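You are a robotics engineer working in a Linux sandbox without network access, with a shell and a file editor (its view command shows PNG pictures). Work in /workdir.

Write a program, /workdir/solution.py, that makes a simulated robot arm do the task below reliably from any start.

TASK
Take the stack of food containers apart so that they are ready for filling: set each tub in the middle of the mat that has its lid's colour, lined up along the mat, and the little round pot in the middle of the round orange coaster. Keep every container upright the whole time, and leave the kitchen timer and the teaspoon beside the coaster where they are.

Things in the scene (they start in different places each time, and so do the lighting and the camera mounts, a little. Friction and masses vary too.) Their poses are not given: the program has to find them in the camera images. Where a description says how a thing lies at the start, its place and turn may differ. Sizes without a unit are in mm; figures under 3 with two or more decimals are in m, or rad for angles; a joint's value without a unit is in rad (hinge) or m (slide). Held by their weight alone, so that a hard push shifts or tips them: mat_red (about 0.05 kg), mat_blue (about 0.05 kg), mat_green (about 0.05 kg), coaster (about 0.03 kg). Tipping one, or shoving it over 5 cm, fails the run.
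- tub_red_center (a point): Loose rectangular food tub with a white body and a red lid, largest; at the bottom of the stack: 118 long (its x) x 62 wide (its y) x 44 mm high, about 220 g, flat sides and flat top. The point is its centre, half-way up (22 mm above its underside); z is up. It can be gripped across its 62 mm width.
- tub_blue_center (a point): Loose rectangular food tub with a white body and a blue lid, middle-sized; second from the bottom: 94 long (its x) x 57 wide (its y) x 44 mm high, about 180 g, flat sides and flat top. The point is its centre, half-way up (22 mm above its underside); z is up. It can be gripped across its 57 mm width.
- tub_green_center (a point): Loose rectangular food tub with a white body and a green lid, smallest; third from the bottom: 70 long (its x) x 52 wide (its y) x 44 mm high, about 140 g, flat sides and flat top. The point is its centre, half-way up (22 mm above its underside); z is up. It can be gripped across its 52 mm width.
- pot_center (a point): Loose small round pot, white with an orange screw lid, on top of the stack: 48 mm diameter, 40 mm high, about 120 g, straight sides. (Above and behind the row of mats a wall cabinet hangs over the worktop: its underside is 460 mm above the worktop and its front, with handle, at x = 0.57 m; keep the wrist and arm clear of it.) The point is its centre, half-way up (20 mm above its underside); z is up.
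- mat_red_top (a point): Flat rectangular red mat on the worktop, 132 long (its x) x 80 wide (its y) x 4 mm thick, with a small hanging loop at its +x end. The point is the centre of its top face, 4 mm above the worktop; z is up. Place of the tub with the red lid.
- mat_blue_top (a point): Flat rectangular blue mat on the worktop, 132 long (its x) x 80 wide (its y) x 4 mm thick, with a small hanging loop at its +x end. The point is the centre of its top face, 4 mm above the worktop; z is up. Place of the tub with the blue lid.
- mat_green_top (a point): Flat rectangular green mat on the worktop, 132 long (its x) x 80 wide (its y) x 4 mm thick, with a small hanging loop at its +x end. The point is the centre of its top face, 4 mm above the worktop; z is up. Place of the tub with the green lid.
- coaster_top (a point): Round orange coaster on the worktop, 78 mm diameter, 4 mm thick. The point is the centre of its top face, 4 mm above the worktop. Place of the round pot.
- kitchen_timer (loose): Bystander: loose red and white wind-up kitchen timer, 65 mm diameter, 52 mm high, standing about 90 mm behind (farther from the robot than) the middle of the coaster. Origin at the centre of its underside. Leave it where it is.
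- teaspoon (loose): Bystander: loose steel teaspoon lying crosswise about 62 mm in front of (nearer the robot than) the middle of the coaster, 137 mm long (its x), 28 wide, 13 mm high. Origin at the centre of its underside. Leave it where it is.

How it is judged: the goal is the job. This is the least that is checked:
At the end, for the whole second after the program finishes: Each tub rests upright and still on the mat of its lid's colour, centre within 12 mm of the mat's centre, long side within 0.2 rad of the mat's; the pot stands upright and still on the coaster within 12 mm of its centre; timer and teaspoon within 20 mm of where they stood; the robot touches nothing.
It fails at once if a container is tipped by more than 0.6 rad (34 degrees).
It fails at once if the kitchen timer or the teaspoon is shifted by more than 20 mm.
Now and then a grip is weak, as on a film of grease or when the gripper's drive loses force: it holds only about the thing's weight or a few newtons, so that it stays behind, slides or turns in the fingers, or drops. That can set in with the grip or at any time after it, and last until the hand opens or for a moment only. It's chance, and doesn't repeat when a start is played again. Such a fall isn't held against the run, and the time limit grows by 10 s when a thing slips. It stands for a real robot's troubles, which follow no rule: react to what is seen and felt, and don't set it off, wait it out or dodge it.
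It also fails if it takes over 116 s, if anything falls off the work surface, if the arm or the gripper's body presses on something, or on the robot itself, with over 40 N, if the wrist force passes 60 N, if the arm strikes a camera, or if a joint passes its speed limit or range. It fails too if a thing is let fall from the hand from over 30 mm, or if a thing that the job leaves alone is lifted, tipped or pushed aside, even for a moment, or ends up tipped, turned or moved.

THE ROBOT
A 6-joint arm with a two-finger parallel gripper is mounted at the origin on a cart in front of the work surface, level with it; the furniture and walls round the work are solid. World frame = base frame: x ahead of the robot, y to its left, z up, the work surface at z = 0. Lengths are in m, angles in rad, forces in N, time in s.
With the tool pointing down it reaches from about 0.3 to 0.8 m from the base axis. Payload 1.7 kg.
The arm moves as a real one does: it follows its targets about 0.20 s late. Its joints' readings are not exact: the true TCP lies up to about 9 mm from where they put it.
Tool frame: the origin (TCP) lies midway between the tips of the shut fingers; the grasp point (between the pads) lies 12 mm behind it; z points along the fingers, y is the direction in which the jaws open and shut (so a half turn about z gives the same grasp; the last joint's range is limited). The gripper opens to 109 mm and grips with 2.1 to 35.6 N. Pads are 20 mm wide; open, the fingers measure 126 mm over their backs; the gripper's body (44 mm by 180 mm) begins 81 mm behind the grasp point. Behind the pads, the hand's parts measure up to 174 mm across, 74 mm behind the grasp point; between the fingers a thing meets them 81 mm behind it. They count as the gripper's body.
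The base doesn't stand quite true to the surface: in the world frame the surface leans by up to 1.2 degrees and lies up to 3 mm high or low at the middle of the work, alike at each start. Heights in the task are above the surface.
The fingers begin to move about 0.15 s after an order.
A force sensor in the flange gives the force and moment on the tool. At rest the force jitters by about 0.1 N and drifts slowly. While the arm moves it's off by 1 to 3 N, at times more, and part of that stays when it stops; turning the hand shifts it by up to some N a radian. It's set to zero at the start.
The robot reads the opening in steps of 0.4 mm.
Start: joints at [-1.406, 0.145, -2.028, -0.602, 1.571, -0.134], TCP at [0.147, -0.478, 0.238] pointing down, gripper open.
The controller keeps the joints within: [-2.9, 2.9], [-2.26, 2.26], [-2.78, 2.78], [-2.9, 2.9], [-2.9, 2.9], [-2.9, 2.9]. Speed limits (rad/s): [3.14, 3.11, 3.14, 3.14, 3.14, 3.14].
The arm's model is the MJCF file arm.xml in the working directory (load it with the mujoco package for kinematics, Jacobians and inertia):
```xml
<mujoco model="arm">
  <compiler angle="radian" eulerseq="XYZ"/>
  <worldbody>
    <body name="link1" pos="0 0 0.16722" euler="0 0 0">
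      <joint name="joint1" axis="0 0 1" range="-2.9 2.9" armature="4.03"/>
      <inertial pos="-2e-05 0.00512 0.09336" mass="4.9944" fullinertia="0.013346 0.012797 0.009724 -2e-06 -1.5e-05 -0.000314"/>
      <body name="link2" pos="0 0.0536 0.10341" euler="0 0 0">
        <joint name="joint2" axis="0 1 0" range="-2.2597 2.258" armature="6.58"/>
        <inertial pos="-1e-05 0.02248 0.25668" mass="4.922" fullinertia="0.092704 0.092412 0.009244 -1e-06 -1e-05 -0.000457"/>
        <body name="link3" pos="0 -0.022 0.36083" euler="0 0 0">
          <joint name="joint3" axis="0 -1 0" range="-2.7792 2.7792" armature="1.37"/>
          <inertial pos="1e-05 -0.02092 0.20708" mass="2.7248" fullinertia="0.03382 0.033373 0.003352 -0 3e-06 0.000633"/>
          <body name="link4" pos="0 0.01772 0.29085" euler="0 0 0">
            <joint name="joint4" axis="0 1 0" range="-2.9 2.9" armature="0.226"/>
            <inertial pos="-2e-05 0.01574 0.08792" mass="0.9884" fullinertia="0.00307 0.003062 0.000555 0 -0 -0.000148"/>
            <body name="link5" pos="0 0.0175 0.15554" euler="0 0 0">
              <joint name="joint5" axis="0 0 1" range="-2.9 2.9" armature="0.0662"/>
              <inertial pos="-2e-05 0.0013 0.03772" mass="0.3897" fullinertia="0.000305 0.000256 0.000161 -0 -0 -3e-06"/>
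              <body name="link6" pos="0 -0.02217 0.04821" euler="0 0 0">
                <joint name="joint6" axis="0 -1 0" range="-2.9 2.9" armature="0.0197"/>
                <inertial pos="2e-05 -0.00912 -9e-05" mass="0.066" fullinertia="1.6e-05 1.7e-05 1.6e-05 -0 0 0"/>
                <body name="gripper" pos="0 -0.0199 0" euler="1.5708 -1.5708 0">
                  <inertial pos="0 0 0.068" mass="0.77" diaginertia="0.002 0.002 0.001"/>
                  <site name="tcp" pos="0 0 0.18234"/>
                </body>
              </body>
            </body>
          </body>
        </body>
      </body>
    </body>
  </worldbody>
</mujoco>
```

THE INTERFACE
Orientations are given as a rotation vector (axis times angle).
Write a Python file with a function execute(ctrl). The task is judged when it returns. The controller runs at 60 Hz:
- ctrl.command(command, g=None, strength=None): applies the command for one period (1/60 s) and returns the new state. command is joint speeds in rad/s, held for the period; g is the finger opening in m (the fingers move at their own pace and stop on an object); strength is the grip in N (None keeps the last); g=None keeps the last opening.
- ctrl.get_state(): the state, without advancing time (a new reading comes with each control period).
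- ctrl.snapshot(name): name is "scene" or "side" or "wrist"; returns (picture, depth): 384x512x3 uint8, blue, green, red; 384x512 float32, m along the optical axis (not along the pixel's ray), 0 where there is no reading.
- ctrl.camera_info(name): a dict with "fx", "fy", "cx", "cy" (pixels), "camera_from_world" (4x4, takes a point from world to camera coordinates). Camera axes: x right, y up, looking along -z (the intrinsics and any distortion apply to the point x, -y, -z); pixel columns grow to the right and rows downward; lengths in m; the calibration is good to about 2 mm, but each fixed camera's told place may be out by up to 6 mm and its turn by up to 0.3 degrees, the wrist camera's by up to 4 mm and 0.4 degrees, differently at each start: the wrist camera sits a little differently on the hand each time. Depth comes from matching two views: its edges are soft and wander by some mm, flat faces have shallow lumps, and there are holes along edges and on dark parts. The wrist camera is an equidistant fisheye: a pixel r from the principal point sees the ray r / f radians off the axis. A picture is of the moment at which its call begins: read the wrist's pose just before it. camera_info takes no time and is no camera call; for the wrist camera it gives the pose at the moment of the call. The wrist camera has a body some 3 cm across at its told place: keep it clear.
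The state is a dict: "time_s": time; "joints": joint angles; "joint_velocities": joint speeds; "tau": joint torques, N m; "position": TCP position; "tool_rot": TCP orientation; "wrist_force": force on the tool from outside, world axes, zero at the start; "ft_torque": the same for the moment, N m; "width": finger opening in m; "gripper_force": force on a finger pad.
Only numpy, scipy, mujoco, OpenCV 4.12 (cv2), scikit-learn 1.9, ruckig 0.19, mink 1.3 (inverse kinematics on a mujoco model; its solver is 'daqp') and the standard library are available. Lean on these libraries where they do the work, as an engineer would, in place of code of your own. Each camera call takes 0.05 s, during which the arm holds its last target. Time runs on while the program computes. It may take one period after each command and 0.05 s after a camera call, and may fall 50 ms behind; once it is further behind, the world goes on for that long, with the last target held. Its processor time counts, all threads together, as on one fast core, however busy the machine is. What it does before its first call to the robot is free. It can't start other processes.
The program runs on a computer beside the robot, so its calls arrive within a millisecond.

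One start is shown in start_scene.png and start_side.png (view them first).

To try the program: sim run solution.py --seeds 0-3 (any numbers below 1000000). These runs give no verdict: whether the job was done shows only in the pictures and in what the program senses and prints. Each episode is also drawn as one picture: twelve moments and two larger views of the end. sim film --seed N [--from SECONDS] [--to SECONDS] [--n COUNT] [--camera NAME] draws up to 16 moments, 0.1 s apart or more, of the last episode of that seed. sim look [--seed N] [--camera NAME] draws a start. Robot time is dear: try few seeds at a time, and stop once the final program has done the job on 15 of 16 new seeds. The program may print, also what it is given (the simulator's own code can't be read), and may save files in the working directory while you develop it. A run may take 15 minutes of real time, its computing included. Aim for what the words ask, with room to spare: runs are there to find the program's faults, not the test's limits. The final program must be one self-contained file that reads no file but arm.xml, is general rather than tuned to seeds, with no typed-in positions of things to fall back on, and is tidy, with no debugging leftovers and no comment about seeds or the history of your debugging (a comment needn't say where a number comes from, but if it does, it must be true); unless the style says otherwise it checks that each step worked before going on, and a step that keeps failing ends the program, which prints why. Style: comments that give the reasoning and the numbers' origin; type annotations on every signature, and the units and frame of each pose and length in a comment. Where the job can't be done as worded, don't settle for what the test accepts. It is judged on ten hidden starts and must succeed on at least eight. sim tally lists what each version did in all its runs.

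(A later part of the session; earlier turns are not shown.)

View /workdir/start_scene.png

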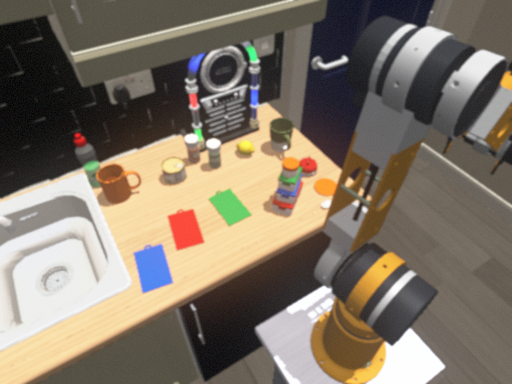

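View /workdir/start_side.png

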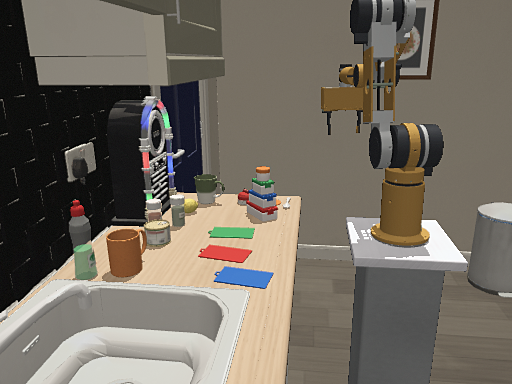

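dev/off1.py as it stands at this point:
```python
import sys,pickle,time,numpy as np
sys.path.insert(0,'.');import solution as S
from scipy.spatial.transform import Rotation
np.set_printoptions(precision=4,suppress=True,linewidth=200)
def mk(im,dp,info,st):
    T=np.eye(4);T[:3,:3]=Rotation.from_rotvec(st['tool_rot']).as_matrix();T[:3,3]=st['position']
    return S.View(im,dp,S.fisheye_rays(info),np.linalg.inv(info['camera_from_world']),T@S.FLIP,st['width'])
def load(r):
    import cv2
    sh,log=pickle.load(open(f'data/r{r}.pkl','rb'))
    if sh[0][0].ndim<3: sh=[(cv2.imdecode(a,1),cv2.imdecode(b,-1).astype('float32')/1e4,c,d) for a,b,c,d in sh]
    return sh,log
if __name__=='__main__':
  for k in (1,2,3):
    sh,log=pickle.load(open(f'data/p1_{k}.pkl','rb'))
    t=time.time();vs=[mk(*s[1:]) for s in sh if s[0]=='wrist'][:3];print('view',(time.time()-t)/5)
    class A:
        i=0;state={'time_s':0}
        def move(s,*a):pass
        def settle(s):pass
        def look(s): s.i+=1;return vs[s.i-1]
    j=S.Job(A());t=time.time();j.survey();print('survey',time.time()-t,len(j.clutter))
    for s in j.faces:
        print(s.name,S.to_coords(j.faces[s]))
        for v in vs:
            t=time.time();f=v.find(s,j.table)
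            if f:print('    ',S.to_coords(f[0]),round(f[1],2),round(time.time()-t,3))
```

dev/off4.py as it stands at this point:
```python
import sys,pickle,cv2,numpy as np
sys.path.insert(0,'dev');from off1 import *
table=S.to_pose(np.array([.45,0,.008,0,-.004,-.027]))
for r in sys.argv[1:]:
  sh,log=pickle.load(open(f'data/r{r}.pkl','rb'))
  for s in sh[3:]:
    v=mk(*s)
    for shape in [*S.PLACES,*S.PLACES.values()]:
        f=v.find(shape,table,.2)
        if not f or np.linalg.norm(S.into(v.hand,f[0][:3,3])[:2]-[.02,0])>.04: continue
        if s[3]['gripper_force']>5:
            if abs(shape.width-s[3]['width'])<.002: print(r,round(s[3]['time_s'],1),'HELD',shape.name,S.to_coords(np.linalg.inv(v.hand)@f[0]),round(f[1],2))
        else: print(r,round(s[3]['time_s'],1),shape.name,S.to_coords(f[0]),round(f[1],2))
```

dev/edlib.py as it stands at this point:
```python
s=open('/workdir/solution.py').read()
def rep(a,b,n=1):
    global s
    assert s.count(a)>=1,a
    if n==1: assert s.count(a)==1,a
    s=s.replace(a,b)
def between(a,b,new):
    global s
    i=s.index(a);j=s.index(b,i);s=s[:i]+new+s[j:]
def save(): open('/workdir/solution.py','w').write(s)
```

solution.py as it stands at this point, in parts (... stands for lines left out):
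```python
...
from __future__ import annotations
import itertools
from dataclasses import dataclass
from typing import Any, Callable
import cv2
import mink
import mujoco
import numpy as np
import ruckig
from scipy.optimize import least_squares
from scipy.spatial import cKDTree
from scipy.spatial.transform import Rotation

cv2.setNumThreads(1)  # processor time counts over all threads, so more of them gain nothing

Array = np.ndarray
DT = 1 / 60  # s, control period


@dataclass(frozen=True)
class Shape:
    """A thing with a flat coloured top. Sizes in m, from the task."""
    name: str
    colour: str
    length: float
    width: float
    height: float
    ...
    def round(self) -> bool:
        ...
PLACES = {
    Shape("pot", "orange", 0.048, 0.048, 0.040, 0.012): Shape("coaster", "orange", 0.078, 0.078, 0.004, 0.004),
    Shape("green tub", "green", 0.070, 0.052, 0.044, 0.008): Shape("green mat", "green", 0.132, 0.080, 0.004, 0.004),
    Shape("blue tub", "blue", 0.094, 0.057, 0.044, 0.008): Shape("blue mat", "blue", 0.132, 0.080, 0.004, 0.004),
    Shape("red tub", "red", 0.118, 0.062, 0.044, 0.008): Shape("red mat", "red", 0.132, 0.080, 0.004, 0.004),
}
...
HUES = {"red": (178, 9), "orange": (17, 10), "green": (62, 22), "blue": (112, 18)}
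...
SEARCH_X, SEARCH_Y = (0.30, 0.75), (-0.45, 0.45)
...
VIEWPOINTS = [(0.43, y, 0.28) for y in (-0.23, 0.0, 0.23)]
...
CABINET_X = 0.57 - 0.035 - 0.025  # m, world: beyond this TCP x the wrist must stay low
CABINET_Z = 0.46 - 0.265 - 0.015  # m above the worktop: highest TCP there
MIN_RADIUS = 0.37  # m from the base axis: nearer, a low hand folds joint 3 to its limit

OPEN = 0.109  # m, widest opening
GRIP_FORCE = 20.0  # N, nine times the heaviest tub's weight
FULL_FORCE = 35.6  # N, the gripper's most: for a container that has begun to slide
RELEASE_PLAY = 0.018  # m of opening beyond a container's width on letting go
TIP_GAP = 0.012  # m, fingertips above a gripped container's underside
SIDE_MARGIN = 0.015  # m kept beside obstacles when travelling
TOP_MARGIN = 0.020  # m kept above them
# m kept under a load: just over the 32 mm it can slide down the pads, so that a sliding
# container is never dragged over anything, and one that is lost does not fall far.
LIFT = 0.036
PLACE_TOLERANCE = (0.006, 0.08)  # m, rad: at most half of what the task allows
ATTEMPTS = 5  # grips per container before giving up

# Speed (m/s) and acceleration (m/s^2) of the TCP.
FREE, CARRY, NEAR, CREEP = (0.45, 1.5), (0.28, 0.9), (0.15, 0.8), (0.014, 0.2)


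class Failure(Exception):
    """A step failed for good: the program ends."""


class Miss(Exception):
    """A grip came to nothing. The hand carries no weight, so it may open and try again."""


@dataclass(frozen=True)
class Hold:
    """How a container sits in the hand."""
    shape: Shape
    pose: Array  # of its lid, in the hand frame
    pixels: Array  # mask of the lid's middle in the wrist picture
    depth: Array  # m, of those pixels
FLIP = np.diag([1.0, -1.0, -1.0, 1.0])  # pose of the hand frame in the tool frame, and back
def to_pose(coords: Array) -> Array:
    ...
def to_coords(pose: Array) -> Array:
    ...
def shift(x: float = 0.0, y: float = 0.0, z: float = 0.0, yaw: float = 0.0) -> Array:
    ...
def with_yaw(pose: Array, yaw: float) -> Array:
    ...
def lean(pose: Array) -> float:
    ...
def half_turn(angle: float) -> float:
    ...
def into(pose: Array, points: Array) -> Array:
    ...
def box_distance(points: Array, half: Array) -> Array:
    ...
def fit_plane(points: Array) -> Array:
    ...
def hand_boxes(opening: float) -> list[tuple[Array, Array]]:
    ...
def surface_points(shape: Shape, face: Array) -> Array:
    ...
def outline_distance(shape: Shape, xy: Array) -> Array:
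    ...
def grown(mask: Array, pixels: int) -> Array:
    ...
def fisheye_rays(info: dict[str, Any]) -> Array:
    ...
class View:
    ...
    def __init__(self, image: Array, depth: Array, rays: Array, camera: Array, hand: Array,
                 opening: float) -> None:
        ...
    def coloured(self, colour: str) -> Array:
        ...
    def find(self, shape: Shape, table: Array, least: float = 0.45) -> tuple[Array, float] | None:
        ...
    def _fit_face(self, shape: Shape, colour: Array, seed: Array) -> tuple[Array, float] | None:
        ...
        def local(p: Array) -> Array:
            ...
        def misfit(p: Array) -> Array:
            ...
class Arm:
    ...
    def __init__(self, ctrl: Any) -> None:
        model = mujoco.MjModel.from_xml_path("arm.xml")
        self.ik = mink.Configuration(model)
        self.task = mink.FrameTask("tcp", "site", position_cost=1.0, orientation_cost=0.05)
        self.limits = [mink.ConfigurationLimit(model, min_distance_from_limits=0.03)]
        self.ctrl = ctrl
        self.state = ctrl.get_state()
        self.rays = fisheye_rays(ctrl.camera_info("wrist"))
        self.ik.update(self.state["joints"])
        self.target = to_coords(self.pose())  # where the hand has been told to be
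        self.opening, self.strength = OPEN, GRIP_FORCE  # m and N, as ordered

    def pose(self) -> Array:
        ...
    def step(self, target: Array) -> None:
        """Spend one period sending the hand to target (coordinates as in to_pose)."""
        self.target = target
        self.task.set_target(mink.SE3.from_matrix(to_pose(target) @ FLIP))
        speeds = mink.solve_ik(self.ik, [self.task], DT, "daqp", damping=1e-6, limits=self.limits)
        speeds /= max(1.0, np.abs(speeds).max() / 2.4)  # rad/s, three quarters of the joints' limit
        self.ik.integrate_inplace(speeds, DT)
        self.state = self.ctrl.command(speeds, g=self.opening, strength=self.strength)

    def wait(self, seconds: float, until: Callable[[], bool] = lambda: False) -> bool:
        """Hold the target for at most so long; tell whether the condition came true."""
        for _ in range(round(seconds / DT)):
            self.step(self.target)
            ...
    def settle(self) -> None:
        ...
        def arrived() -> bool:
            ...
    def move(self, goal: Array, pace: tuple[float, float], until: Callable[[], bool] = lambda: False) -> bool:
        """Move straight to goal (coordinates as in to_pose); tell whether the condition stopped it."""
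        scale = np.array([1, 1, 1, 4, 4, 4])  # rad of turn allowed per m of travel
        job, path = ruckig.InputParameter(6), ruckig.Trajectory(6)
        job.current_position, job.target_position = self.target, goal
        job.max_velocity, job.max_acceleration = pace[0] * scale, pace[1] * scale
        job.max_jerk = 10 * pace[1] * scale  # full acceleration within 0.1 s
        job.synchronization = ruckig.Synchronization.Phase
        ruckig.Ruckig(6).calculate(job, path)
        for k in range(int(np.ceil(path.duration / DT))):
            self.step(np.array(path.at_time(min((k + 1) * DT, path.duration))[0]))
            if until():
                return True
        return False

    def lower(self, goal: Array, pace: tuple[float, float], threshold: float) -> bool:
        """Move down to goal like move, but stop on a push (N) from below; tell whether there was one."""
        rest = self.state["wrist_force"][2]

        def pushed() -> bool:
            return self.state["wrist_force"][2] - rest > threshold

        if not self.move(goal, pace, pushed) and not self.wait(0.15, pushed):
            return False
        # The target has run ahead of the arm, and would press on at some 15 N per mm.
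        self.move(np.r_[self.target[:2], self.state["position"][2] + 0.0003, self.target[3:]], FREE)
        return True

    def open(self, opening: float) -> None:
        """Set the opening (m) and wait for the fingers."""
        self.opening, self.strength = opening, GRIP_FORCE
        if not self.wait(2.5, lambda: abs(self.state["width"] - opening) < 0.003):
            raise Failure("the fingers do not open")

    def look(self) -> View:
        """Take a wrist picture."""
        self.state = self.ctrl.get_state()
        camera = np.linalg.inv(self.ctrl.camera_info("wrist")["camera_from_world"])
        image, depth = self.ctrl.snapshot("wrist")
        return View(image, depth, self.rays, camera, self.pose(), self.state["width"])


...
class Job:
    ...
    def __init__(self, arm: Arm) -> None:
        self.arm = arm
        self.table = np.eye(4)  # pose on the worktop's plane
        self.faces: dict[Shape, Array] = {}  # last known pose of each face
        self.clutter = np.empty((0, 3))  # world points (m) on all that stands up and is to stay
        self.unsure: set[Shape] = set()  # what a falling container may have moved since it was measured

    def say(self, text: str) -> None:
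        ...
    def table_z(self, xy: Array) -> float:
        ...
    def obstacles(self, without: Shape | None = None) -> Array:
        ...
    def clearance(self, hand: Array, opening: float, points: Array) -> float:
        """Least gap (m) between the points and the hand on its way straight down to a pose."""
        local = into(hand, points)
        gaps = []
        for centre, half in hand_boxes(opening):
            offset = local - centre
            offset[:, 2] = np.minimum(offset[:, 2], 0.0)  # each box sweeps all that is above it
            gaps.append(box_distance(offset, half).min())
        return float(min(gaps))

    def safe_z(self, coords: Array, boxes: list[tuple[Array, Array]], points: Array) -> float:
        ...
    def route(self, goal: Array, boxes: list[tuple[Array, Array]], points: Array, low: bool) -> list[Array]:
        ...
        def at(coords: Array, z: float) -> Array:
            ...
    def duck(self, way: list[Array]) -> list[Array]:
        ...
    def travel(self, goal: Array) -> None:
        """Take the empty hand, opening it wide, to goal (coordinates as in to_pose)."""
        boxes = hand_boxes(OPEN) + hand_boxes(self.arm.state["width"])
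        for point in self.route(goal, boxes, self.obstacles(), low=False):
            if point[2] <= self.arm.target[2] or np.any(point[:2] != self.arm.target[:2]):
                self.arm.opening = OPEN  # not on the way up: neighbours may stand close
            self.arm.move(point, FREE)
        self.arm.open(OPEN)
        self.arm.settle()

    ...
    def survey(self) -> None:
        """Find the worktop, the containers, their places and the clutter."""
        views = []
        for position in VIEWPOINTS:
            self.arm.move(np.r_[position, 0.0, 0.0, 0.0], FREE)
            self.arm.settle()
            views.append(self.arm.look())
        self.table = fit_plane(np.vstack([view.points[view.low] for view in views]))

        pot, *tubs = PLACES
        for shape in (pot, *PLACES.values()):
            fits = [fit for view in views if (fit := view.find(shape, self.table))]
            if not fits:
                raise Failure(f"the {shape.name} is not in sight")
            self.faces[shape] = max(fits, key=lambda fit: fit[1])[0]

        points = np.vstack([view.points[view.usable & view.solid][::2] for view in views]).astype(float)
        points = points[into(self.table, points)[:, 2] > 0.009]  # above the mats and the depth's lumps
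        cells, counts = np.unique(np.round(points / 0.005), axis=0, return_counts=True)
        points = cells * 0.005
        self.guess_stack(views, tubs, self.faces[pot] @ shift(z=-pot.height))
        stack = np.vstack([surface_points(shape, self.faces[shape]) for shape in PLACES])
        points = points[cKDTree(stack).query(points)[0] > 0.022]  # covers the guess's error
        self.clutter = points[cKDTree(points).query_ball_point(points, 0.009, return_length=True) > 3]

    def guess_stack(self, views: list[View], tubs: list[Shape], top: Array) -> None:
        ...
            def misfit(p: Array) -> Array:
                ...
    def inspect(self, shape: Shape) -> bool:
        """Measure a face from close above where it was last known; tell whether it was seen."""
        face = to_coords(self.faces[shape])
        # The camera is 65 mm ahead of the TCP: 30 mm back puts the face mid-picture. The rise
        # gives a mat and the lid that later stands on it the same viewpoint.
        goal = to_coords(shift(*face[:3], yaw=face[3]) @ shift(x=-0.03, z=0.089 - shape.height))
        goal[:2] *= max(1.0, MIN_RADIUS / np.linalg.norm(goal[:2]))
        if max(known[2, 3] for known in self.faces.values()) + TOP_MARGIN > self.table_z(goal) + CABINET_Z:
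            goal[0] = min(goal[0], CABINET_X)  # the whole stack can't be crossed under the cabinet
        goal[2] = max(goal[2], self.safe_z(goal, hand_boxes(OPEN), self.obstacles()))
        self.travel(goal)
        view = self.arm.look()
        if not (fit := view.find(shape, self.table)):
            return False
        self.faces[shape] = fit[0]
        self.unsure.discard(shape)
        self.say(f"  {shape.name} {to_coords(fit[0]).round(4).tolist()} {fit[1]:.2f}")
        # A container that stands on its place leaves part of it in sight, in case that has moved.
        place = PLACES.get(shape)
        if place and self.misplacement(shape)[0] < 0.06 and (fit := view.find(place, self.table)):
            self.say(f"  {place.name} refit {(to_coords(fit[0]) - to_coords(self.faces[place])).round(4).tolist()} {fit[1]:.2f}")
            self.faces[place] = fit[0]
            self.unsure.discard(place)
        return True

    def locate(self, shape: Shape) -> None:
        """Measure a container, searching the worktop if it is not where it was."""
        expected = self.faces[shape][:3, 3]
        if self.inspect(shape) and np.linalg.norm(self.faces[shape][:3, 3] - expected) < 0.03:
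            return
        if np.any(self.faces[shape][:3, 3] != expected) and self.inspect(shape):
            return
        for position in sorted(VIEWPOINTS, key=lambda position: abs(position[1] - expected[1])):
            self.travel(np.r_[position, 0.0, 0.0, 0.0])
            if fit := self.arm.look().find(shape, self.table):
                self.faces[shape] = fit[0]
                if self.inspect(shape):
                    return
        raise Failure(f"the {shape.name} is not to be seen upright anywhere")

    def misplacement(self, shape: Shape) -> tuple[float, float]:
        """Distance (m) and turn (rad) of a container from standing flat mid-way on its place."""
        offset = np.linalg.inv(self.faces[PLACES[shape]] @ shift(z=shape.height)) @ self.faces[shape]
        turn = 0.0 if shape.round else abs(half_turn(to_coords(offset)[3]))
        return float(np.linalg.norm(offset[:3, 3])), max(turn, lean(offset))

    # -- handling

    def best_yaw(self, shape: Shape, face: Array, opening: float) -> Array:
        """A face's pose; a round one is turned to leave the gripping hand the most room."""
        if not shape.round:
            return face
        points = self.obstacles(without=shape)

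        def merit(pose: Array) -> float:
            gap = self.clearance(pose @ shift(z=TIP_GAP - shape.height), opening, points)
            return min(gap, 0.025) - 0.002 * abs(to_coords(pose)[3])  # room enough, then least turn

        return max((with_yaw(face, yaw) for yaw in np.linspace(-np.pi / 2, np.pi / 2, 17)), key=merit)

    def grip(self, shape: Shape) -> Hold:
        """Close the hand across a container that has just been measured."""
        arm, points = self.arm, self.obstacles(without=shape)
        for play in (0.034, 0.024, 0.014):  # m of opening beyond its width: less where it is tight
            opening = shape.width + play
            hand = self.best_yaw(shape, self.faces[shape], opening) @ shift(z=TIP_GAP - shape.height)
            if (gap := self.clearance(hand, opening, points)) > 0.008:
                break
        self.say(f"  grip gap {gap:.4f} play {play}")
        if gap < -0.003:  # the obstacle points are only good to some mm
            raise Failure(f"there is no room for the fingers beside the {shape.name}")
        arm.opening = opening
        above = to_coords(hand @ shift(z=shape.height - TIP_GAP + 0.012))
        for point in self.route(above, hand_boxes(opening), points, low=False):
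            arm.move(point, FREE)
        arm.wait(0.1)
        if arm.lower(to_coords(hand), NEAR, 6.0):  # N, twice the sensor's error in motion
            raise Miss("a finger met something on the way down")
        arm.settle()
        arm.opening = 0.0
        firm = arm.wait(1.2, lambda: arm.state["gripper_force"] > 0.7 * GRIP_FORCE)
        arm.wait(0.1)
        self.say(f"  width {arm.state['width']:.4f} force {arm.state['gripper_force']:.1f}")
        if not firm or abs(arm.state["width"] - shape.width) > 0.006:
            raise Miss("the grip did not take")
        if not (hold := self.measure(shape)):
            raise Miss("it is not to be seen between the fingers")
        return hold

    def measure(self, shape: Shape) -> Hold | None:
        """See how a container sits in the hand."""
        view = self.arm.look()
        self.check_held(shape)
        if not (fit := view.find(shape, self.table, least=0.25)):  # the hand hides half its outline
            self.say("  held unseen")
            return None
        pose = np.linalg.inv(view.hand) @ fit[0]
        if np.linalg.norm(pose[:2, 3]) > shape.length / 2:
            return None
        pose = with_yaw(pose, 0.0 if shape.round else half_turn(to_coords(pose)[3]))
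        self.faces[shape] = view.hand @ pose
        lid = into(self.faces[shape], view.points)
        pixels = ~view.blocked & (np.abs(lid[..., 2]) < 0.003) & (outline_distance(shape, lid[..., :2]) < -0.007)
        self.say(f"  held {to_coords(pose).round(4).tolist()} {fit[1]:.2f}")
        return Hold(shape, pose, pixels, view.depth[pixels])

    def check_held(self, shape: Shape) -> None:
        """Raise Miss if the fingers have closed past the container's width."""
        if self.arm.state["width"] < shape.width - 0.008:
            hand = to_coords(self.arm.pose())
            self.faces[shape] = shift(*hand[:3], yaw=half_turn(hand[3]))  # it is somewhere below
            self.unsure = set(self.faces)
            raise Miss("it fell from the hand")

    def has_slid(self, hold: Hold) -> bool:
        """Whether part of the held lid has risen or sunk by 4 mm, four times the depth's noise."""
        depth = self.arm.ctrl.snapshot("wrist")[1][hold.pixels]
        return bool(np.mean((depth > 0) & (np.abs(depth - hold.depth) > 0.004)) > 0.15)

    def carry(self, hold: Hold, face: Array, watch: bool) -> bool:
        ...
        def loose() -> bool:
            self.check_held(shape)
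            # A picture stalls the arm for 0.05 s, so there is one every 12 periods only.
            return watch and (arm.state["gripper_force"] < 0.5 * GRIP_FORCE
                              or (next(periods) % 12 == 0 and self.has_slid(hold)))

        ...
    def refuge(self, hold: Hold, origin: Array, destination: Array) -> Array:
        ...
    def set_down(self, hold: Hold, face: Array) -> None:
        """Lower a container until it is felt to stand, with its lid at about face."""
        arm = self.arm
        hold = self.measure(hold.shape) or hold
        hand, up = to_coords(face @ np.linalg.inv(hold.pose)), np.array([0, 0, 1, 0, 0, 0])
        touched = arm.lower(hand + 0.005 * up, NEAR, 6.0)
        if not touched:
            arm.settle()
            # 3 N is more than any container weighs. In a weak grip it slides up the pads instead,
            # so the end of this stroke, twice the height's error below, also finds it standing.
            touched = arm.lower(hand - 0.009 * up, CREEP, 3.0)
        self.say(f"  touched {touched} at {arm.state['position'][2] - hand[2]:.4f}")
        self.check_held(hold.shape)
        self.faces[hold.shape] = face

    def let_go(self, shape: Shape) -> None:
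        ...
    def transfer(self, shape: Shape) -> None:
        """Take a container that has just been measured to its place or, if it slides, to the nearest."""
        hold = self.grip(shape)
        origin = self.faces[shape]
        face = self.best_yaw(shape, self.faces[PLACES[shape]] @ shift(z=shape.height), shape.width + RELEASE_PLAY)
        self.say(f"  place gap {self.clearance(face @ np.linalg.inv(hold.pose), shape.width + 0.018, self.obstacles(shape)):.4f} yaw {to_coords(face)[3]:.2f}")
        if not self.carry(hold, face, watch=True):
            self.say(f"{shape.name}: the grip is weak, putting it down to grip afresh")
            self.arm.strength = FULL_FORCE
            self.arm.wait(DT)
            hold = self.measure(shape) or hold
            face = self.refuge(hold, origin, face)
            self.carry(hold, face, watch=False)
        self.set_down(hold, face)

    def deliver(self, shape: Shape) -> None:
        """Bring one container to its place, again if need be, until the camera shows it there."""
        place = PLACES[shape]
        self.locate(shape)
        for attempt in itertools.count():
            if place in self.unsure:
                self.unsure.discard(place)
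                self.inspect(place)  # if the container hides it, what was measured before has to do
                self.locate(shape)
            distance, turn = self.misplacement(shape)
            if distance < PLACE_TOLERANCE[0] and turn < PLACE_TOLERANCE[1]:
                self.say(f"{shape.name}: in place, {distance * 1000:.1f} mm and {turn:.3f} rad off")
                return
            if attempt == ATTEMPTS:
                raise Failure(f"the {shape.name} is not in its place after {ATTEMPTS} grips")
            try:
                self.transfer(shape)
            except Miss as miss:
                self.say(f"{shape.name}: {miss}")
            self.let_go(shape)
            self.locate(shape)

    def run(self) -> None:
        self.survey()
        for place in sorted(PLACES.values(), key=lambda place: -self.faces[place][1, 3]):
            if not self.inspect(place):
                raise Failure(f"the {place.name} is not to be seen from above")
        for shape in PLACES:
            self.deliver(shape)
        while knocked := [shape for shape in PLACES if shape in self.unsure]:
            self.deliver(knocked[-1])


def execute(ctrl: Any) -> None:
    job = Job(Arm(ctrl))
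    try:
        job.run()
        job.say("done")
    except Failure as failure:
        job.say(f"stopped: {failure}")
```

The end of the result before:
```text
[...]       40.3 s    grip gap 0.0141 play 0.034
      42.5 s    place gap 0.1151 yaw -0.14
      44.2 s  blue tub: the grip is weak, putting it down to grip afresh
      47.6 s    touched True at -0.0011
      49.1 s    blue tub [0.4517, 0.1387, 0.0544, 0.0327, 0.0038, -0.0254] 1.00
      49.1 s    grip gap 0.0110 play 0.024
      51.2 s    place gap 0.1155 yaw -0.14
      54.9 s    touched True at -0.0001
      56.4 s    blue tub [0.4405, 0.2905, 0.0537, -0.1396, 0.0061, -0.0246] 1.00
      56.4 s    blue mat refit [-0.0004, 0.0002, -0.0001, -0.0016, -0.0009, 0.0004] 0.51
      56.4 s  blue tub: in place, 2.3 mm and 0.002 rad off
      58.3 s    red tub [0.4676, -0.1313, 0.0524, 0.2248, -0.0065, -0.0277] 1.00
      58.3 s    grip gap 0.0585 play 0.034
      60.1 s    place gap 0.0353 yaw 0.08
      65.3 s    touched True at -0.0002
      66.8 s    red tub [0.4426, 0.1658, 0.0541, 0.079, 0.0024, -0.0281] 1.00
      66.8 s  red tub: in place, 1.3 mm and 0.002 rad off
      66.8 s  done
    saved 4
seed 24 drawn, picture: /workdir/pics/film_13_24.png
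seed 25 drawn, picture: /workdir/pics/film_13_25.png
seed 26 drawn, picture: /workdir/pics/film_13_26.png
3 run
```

```bash
cd /workdir; python - <<'E'
import sys;sys.path.insert(0,'dev');from off1 import *
sh,log=load(4)
for g,st in log[::3]:
    if 14.3<st['time_s']<15.3 or 16.3<st['time_s']<17 or 43.9<st['time_s']<47.8: print(round(st['time_s'],2),g,st['position'],st['wrist_force'].round(1),round(st['width'],4),round(st['gripper_force'],1))
E
python dev/off4.py 0 >/dev/null; sed -i 's/sh,log=pickle.load(open(f.data\/r{r}.pkl.,.rb.))/sh,log=load(r)/' dev/off4.py; python dev/off4.py 4 | grep HELD; sim film --seed 25 --from 16 --to 23 --n 12 --camera side; sim film --seed 26 --from 43 --to 49 --n 12 --camera side
```

```text
14.34 0.0 [ 0.4664 -0.1311  0.1551] [-0.   0.9 -0.3] 0.0722 0.0
14.39 0.0 [ 0.4664 -0.1311  0.1549] [-0.1  0.9 -0.2] 0.0651 0.0
14.44 0.0 [ 0.4664 -0.1311  0.1548] [-0.4  0.9 -0.2] 0.0573 0.0
14.49 0.0 [ 0.4663 -0.1312  0.1546] [-1.7 -2.9  0.1] 0.0495 0.4
14.54 0.0 [ 0.4664 -0.131   0.1546] [-1.4  1.   1.4] 0.0476 20.0
14.59 0.0 [ 0.4664 -0.1311  0.1546] [-1.7  1.   1.7] 0.0476 20.0
14.69 0.0 [ 0.4664 -0.1311  0.1546] [-1.8  1.   2.3] 0.0476 20.0
14.74 0.0 [ 0.4664 -0.1311  0.1546] [-0.5  0.7  0.5] 0.0476 8.7
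14.89 0.0 [ 0.4664 -0.1311  0.1545] [-0.4  0.5  0.2] 0.048 6.6
14.94 0.0 [ 0.4664 -0.1311  0.1545] [-0.5  0.2  0.2] 0.048 6.6
14.99 0.0 [ 0.4664 -0.1311  0.1545] [-0.4  0.5  0.4] 0.048 6.6
15.04 0.0 [ 0.4664 -0.1311  0.1545] [-0.4  0.3  0.3] 0.048 6.6
15.09 0.0 [ 0.4663 -0.131   0.1545] [ 0.1  0.1 -0.3] 0.048 6.6
15.14 0.0 [ 0.4658 -0.1308  0.1545] [-0.4 -0.  -0.9] 0.048 6.6
15.19 0.0 [ 0.4653 -0.1304  0.1551] [-0.4  0.3 -1. ] 0.048 6.6
15.24 0.0 [ 0.4651 -0.1302  0.156 ] [-0.2  0.8 -1.4] 0.048 6.6
15.29 0.0 [ 0.4654 -0.1302  0.1571] [-0.5  0.7 -1.5] 0.048 6.6
16.34 0.0 [ 0.4672 -0.1314  0.1504] [0.3 0.  0.9] 0.048 6.6
16.39 0.0 [ 0.4672 -0.1314  0.1496] [0.4 0.3 0.5] 0.048 6.6
16.44 0.0 [ 0.4671 -0.1314  0.1489] [0.3 0.4 1. ] 0.048 6.6
16.49 0.0 [ 0.4671 -0.1313  0.1481] [-0.1  0.2  0.9] 0.048 6.6
16.54 0.0 [ 0.467  -0.1313  0.1474] [-0.3 -0.3  0.8] 0.048 6.6
16.59 0.0 [ 0.4669 -0.1313  0.1469] [-0.5 -0.   1.1] 0.048 6.6
16.64 0.0 [ 0.4669 -0.1313  0.1466] [-0.4  0.   0.9] 0.048 6.6
16.69 0.066 [ 0.4669 -0.1313  0.1464] [-0.3  0.3  0.7] 0.048 6.6
16.74 0.066 [ 0.4669 -0.1313  0.1464] [-0.4  0.   0.6] 0.048 6.6
16.79 0.066 [ 0.4669 -0.1313  0.1464] [-0.5  0.4  0.5] 0.048 6.6
16.84 0.066 [ 0.4669 -0.1312  0.1463] [-0.4  0.8  0.1] 0.0484 0.0
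16.89 0.066 [ 0.4668 -0.1312  0.1463] [-0.7  0.6  0.1] 0.0532 0.0
16.94 0.066 [ 0.4668 -0.1312  0.1462] [-0.6  0.6  0.2] 0.0599 0.0
16.99 0.066 [ 0.4668 -0.1312  0.1462] [-0.4  0.4  0.3] 0.064 0.0
43.94 0.0 [ 0.4667 -0.0624  0.1054] [-0.5 -0.7 -2.7] 0.0569 20.0
44.04 0.0 [ 0.465  -0.039   0.1054] [-0.2  0.7 -2.4] 0.0569 20.0
44.09 0.0 [ 0.4641 -0.0273  0.1054] [-0.   0.3 -2.1] 0.0569 20.0
44.14 0.0 [ 0.4632 -0.0172  0.1054] [-0.4  0.  -2.6] 0.0569 20.0
44.19 0.0 [ 0.4625 -0.0069  0.1055] [-0.5 -0.8 -2.1] 0.0569 18.6
44.29 0.0 [0.4607 0.0168 0.1054] [-0.   0.6 -2.6] 0.0569 35.6
44.39 0.0 [0.4589 0.0372 0.1054] [-0.7  1.3 -2.9] 0.0569 35.6
44.44 0.0 [0.4583 0.0428 0.1054] [-0.9  1.1 -2.8] 0.0569 35.6
44.49 0.0 [0.458  0.0458 0.1056] [-0.6  0.8 -2.5] 0.0569 35.6
44.54 0.0 [0.4579 0.0473 0.1061] [-0.1  1.  -3.1] 0.0569 35.6
44.59 0.0 [0.4583 0.0479 0.1074] [-0.   0.7 -3.4] 0.0569 35.6
44.64 0.0 [0.4589 0.0481 0.1092] [-0.8  0.9 -2.6] 0.0569 35.6
44.69 0.0 [0.4592 0.0482 0.1105] [-0.3  0.3 -2.4] 0.0569 35.6
44.74 0.0 [0.4588 0.0483 0.111 ] [-0.5  0.3 -3. ] 0.0569 35.6
44.79 0.0 [0.4585 0.0487 0.1112] [-0.3  0.2 -2.9] 0.0569 35.6
44.84 0.0 [0.4582 0.0498 0.1111] [ 0.3  0.1 -2.6] 0.0569 35.6
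44.89 0.0 [0.4578 0.0521 0.1111] [ 0.2 -0.  -3.1] 0.0569 35.6
44.94 0.0 [0.4573 0.0561 0.1111] [ 0.2 -1.  -2.6] 0.0569 35.6
44.99 0.0 [0.4565 0.062  0.1111] [-0.5 -0.9 -2.3] 0.0569 35.6
45.04 0.0 [0.4554 0.0698 0.1111] [ 0.3 -0.7 -2.8] 0.0569 35.6
45.09 0.0 [0.4539 0.0791 0.111 ] [ 0.5 -0.3 -3.1] 0.0569 35.6
45.14 0.0 [0.4525 0.0893 0.1108] [-0.6 -0.3 -2.3] 0.0569 35.6
45.19 0.0 [0.4515 0.0997 0.1107] [-0.9  0.7 -3.2] 0.0569 35.6
45.24 0.0 [0.4506 0.1094 0.1105] [-0.3  1.4 -3. ] 0.0569 35.6
45.29 0.0 [0.4498 0.1179 0.1104] [-0.1  0.9 -1.9] 0.0569 35.6
45.34 0.0 [0.4491 0.1246 0.1103] [-0.4  1.6 -2.9] 0.0569 35.6
45.39 0.0 [0.4491 0.1295 0.1105] [-0.2  1.  -2.8] 0.0569 35.6
45.44 0.0 [0.4495 0.1327 0.1107] [-0.   0.7 -2.9] 0.0569 35.6
45.49 0.0 [0.4499 0.1345 0.1107] [-0.3  0.2 -3.2] 0.0569 35.6
45.54 0.0 [0.4503 0.1354 0.1105] [-0.4  0.4 -2.5] 0.0569 35.6
45.59 0.0 [0.451  0.1359 0.1096] [-0.1  0.6 -2.4] 0.0569 35.6
45.64 0.0 [0.4522 0.1363 0.1076] [-0.   0.1 -1.8] 0.0569 35.6
45.69 0.0 [0.4536 0.1367 0.1042] [-0.   0.9 -1.8] 0.0569 35.6
45.74 0.0 [0.4549 0.137  0.0992] [-0.5  1.1 -2. ] 0.0569 35.6
45.79 0.0 [0.4551 0.1371 0.0925] [-0.8  1.2 -2. ] 0.0569 35.6
45.84 0.0 [0.4546 0.137  0.085 ] [ 0.   1.8 -2.6] 0.0569 35.6
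45.89 0.0 [0.4538 0.1369 0.0781] [ 0.   0.9 -3.1] 0.0569 35.6
45.99 0.0 [0.4527 0.1367 0.0689] [-0.9  0.4 -2.3] 0.0569 35.6
46.04 0.0 [0.4524 0.1366 0.0669] [-0.6  1.  -3.1] 0.0569 35.6
46.09 0.0 [0.4524 0.1367 0.0662] [-0.1  0.6 -2.6] 0.0569 35.6
46.14 0.0 [0.4526 0.1369 0.0661] [-0.3  0.5 -2. ] 0.0569 35.6
46.19 0.0 [0.4529 0.1372 0.0657] [-0.5  0.5 -1.5] 0.0569 35.6
46.24 0.0 [0.4533 0.1373 0.0642] [-0.   0.8 -1.5] 0.0569 35.6
46.29 0.0 [0.4535 0.1374 0.0611] [-0.2  1.2 -1.1] 0.0569 35.6
46.34 0.0 [0.4533 0.1374 0.0564] [ 0.1  0.7 -1.9] 0.0569 35.6
46.39 0.0 [0.4527 0.1373 0.0508] [-0.2  0.9 -2.5] 0.0569 35.6
46.44 0.0 [0.4518 0.1371 0.0451] [-0.3  0.2 -2.3] 0.0569 35.6
46.49 0.0 [0.4508 0.137  0.0401] [-0.2  0.1 -3.1] 0.0569 35.6
46.54 0.0 [0.4501 0.1368 0.0366] [-0.3  1.2 -3.1] 0.0569 35.6
46.59 0.0 [0.4498 0.1368 0.0346] [-0.4  0.5 -2.6] 0.0569 35.6
46.64 0.0 [0.4499 0.1368 0.0338] [-0.3  0.4 -2.5] 0.0569 35.6
46.69 0.0 [0.4501 0.1368 0.0337] [-0.6  0.5 -2.6] 0.0569 35.6
46.74 0.0 [0.4507 0.1369 0.034 ] [-0.5  0.5 -2.7] 0.0569 35.6
46.79 0.0 [0.4514 0.137  0.0343] [-0.8  0.5 -2.6] 0.0569 35.6
46.84 0.0 [0.4518 0.1371 0.0344] [-0.5  0.4 -2.6] 0.0569 35.6
46.89 0.0 [0.4521 0.1372 0.0342] [-0.6  0.5 -2.4] 0.0569 35.6
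46.94 0.0 [0.4522 0.1372 0.0338] [ 0.2  0.8 -2.3] 0.0569 35.6
46.99 0.0 [0.4522 0.1371 0.0331] [-0.1  0.7 -2. ] 0.0569 35.6
47.04 0.0 [0.4521 0.1371 0.0322] [-0.6  0.5 -2.3] 0.0569 35.6
47.09 0.0 [0.4521 0.1371 0.0314] [-0.1  1.  -2.5] 0.0569 35.6
47.14 0.0 [0.452  0.1371 0.0306] [-0.2  0.6 -2.7] 0.0569 35.6
47.19 0.0 [0.452  0.1371 0.0298] [-0.1  0.6 -2.5] 0.0569 35.6
47.24 0.0 [0.452  0.1371 0.0291] [ 0.   0.7 -2.4] 0.0569 35.6
47.29 0.0 [0.452  0.1371 0.0284] [ 0.5  0.8 -2.2] 0.0569 35.6
47.34 0.0 [0.452  0.1371 0.0277] [-0.   0.8 -2.1] 0.0569 35.6
47.39 0.0 [0.4522 0.1371 0.0272] [-2.3 -0.   3.6] 0.0569 35.6
47.44 0.0 [0.4527 0.1373 0.0271] [-4.4  0.1  9.8] 0.0569 35.6
47.49 0.0 [0.4532 0.1374 0.0271] [-5.   0.1 12.5] 0.0569 35.6
47.54 0.0 [0.4533 0.1374 0.0271] [-5.8  0.  13.6] 0.0569 35.6
47.59 0.075 [0.4534 0.1374 0.0271] [-2.1  0.6  8.8] 0.0569 20.0
47.64 0.075 [0.4534 0.1374 0.0271] [-2.8  0.6  7.2] 0.0569 20.0
47.69 0.075 [0.4534 0.1374 0.0271] [-1.6  1.3  2. ] 0.0569 20.0
47.74 0.075 [0.4534 0.1373 0.0272] [-0.2  0.5 -0.1] 0.0577 0.0
47.79 0.075 [0.453  0.1372 0.0271] [-0.1  0.3 -0.2] 0.0621 0.0
4 14.6 HELD pot [-0.0008  0.0016  0.0265 -0.1964  0.0005  0.0039] 0.54
4 14.8 HELD pot [-0.0008  0.0014  0.0266 -0.1963  0.0013  0.0054] 0.58
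4 14.8 HELD pot [-0.0008  0.0015  0.0266 -0.1963  0.0031  0.004 ] 0.54
4 20.6 HELD pot [-0.0003  0.0014  0.0269 -0.1964  0.0006  0.0073] 0.58
4 24.5 HELD pot [-0.0001  0.0015  0.0268  0.3923  0.0072  0.0068] 0.54
4 31.7 HELD green tub [ 0.0003  0.0012  0.0309 -0.0026  0.0061  0.0065] 0.52
4 35.4 HELD green tub [ 0.0002  0.0009  0.0308 -0.0087  0.0094  0.009 ] 0.5
4 42.5 HELD blue tub [ 0.0002  0.0011  0.031  -0.0054  0.0042  0.0068] 0.58
4 44.3 HELD blue tub [ 0.0005  0.0012  0.0272 -0.0063  0.0068  0.02  ] 0.58
4 45.9 HELD blue tub [ 0.0005  0.001   0.0272 -0.0046  0.0063  0.02  ] 0.58
4 51.2 HELD blue tub [-0.0001  0.001   0.0305 -0.0032  0.001   0.0113] 0.54
4 53.3 HELD blue tub [-0.0001  0.0011  0.0304 -0.0086  0.0025  0.0093] 0.58
4 60.1 HELD red tub [ 0.      0.0011  0.0307 -0.0019  0.0035  0.0082] 0.5
4 63.7 HELD red tub [0.0001 0.001  0.0307 0.0005 0.0035 0.0065] 0.5
picture: /workdir/pics/part_0_25.png
picture: /workdir/pics/part_1_26.png
```

View /workdir/pics/part_0_25.png

View /workdir/pics/part_1_26.png

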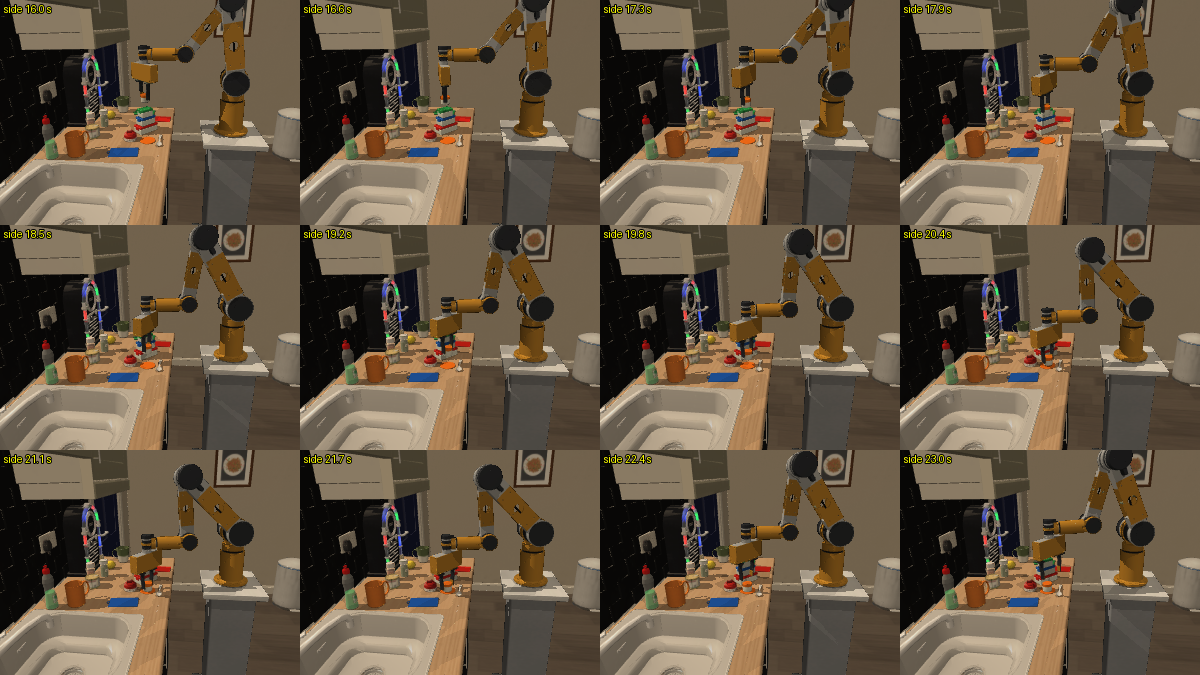

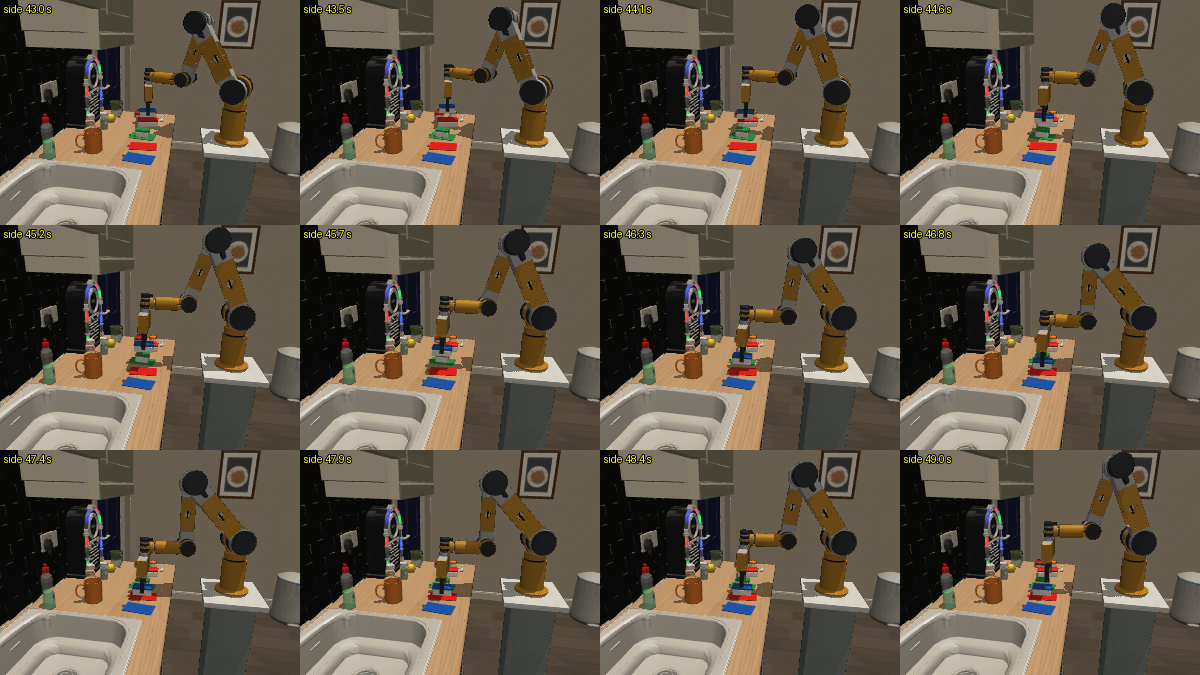

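```bash
cd /workdir; python - <<'E'
import sys,re;sys.path.insert(0,'dev')
import edlib
from edlib import *
edlib.s=''.join(l for l in edlib.s.splitlines(True) if not re.match(r'\s*self\.say\(f?"  ',l))
rep('''@dataclass(frozen=True)
class Hold:''','''class Drop(Miss):
    """The container has left the fingers."""


@dataclass(frozen=True)
class Hold:''')
rep('''  # m and N, as ordered
''','''  # m and N, as ordered
        self.least_width = -np.inf  # m: fingers that close past it have lost their load
''')
rep('''strength=self.strength)
''','''strength=self.strength)
        if self.state["width"] < self.least_width:
            self.least_width = -np.inf
            self.stop_sinking()
            raise Drop("it fell from the hand")
''')
rep('np.array([1, 1, 1, 4, 4, 4])','np.array([1, 1, 1, 3.3, 3.3, 3.3])')
rep('''        # The target has run ahead of the arm, and would press on at some 15 N per mm.
        self.move(np.r_[self.target[:2], self.state["position"][2] + 0.0003, self.target[3:]], FREE)
        return True
''','''        self.stop_sinking()
        return True

    def stop_sinking(self) -> None:
        """Take the target, which runs ahead of the stiff arm, back up to just above the hand."""
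        z = max(self.target[2], self.state["position"][2] + 0.0005)
        self.move(np.r_[self.target[:2], z, self.target[3:]], FREE)
''')
rep('self.opening, self.strength = opening, GRIP_FORCE','self.opening, self.strength, self.least_width = opening, GRIP_FORCE, -np.inf')
rep('''    def look(self) -> View:''','''    def depth(self) -> Array:
        """Take a wrist picture for its depth (m) alone, which leaves nothing to compute."""
        return self.ctrl.snapshot("wrist")[1]

    def look(self) -> View:''')
rep('self.arm.ctrl.snapshot("wrist")[1][hold.pixels]','self.arm.depth()[hold.pixels]')
rep('(0.014, 0.2)','(0.009, 0.2)')
rep('''        self.unsure: set[Shape] = set()  # what a falling container may have moved since it was measured
''','''        self.placed: set[Shape] = set()  # containers seen in place since anything last fell
        self.unsure: set[Shape] = set()  # places that a falling container may have moved
''')
rep('''        local = into(hand, points)
        gaps = []''','''        local = into(hand, points)
        local = local[local[:, 2] > 0.005 - TIP_GAP]  # what the container stands on is not in the way
        gaps = []''')
rep('box_distance(offset, half).min())','box_distance(offset, half).min(initial=np.inf))')
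rep('''        self.unsure.discard(shape)
        # A container''','''        # A container''')
between('    def locate(','    def misplacement(','''    def search(self, shape: Shape) -> bool:
        """Look for a container from the viewpoints, nearest first; tell whether it was seen."""
        for position in sorted(VIEWPOINTS, key=lambda position: abs(position[1] - self.faces[shape][1, 3])):
            self.travel(np.r_[position, 0.0, 0.0, 0.0])
            if fit := self.arm.look().find(shape, self.table):
                self.faces[shape] = fit[0]
                return True
        return False

    def locate(self, shape: Shape) -> None:
        """Measure a container from close above, wherever it has got to."""
        for _ in range(3):
            expected = self.faces[shape][:3, 3]
            if self.inspect(shape):
                if np.linalg.norm(self.faces[shape][:3, 3] - expected) < 0.03:  # seen from straight above
                    return
            elif not self.search(shape):
                break
        raise Failure(f"the {shape.name} is not to be seen upright on the worktop")

''')
between('    def best_yaw(','    def has_slid(','''    def best_yaw(self, shape: Shape, face: Array, opening: float) -> Array:
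        """A lid's pose; a round one is turned to leave room for the hand, opened so far (m)."""
        if not shape.round:
            return face
        points = self.obstacles(without=shape)

        def merit(pose: Array) -> float:
            gap = self.clearance(pose @ shift(z=TIP_GAP - shape.height), opening, points)
            return min(gap, 0.025) - 0.002 * abs(to_coords(pose)[3])  # room enough, then least turn

        return max((with_yaw(face, yaw) for yaw in np.linspace(-np.pi / 2, np.pi / 2, 17)), key=merit)

    def plan_grip(self, shape: Shape) -> tuple[Array, float]:
        """The hand's pose and opening (m) for a grip: deep, central and wide open if there is room."""
        face = self.faces[shape]
        # The worktop itself can be in the fingers' way if the container has come to rest leaning.
        ground = np.mgrid[-0.08:0.08:0.005, -0.08:0.08:0.005].reshape(2, -1).T + face[:2, 3]
        points = np.vstack([self.obstacles(without=shape), np.c_[ground, np.full(len(ground), self.table_z(face[:2, 3]))]])
        slides = (0.0,) if shape.round else (0.0, -0.012, 0.012)  # m along a tub
        tried = []
        for rise, slide, play in itertools.product((0.0, 0.010), slides, (0.034, 0.024, 0.014)):
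            opening = shape.width + play
            hand = self.best_yaw(shape, face, opening) @ shift(x=slide, z=TIP_GAP + rise - shape.height)
            tried.append((self.clearance(hand, opening, points), hand, opening))
            if tried[-1][0] > 0.008:  # m, twice the error of the camera's mount
                break
        gap, hand, opening = max(tried, key=lambda option: option[0])
        if gap < -0.002:
            raise Failure(f"there is no room for the fingers beside the {shape.name}")
        return hand, opening

    def grip(self, shape: Shape) -> Hold:
        """Close the hand across a container that has just been measured."""
        arm = self.arm
        hand, arm.opening = self.plan_grip(shape)
        above = to_coords(hand @ shift(z=shape.height))  # fingertips TIP_GAP over the lid
        for point in self.route(above, hand_boxes(arm.opening), self.obstacles(without=shape), low=False):
            arm.move(point, FREE)
        arm.wait(0.1)
        if arm.lower(to_coords(hand), NEAR, BUMP):
            raise Miss("a finger met something on the way down")
        arm.settle()
        arm.opening = 0.0
        firm = arm.wait(1.2, lambda: arm.state["gripper_force"] > 0.7 * GRIP_FORCE)
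        arm.wait(0.1)  # the container is still being pushed to the middle
        if not firm or abs(arm.state["width"] - shape.width) > 0.006:
            raise Miss("the grip did not take")
        if not (hold := self.measure(shape)):
            raise Miss("it is not to be seen between the fingers")
        arm.least_width = shape.width - 0.008
        return hold

    def measure(self, shape: Shape) -> Hold | None:
        """See how a container sits in the hand."""
        view = self.arm.look()
        if not (fit := view.find(shape, self.table, least=0.25)):  # the hand hides half its outline
            return None
        pose = np.linalg.inv(view.hand) @ fit[0]  # hand frame
        if np.linalg.norm(pose[:2, 3]) > shape.length / 2:
            return None
        pose = with_yaw(pose, 0.0 if shape.round else half_turn(to_coords(pose)[3]))
        self.faces[shape] = view.hand @ pose
        lid = into(self.faces[shape], view.points)
        middle = (np.abs(lid[..., 2]) < 0.003) & (outline_distance(shape, lid[..., :2]) < -0.007) & ~view.blocked
        return Hold(shape, pose, middle, view.depth[middle])

''')
rep('''            self.check_held(shape)
            # A picture''','''            # A picture''')
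between('        touched = arm.lower(hand + 0.005','        self.faces[hold.shape] = face','''        if not arm.lower(hand + 0.004 * up, NEAR, BUMP):
            arm.settle()
            # In a weak grip the container slides up the pads and no touch is felt; the stroke
            # ends well below the height's error, so it stands either way.
            arm.lower(hand - 0.008 * up, CREEP, TOUCH)
''')
rep('"""Lower a container until it is felt to stand, with','"""Lower a container until it stands, with')
rep('''RELEASE_PLAY =''','''BUMP = 6.0  # N: an unforeseen contact, twice the force sensor's error in motion
TOUCH = 3.0  # N: the container stands, for that is more than any of them weighs
RELEASE_PLAY =''')
rep('''            self.arm.wait(DT)
''','''            self.arm.settle()
''')
rep('"""Take a container that has just been measured to its place or, if it slides, to the nearest."""','"""Take a container that has just been measured to its place or, if it slides, to a refuge."""')
rep('''rad off")
''','''rad off")
                self.placed.add(shape)
''')
rep('''                self.say(f"{shape.name}: {miss}")
''','''                self.say(f"{shape.name}: {miss}")
                if isinstance(miss, Drop):  # it is somewhere below, and may have struck anything
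                    hand = self.arm.target
                    self.faces[shape] = shift(*hand[:3], yaw=half_turn(hand[3]))
                    self.placed.clear()
                    self.unsure.update(PLACES.values())
''')
between('''        for shape in PLACES:
            self.deliver''','def execute','''        while waiting := [shape for shape in PLACES if shape not in self.placed]:
            self.deliver(waiting[0])


''')
rep('cells, counts = np.unique(np.round(points / 0.005), axis=0, return_counts=True)\n        points = cells * 0.005','points = np.unique(np.round(points / 0.005), axis=0) * 0.005  # one per 5 mm cell')
save()
E
cat > dev/inj_tail.py <<'E'

_Base=_Rec
_PLAN=eval(open('/workdir/dev/plan.txt').read())
class _Rec(_Base):
    """Test harness: lets go of the n-th grip t seconds after it closed."""
    n=0;t0=None;st=None
    def command(s,v,g=None,strength=None):
        if s.st is not None:
            if g>0: s.t0=None
            elif s.t0 is None and s.st['gripper_force']>5: s.t0=s.st['time_s'];s.n+=1;s.w=s.st['width']
            if s.t0 is not None and s.n in _PLAN and 0<s.st['time_s']-s.t0-_PLAN[s.n][0]<_PLAN[s.n][1]: g=s.w+.004
        s.st=_Base.command(s,v,g,strength);return s.st
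E
cat > dev/inj.sh <<'E'
cd /workdir; echo "$2" > dev/plan.txt; cat solution.py dev/rec_tail.py dev/inj_tail.py > dev/inj.py; sim run dev/inj.py --seeds $1
E
sh dev/inj.sh 3 '{1:(2.9,.3),3:(0.2,.6),5:(1.8,.3)}'
```

```text
seed 3: ran (24.07 s, 0.32 s of it while the program computed)
  peaks (forces smoothed over 0.04 s; joint_speed as a share of its limit): {'wrist_N': 1.85, 'joint_speed': 0.47}
  printed:
      15.9 s  pot: the grip is weak, putting it down to grip afresh
      16.5 s  pot: it fell from the hand
      22.6 s  stopped: the pot is not to be seen upright on the worktop
    saved 5
seed 3 drawn, picture: /workdir/pics/film_14_3.png
1 run
```

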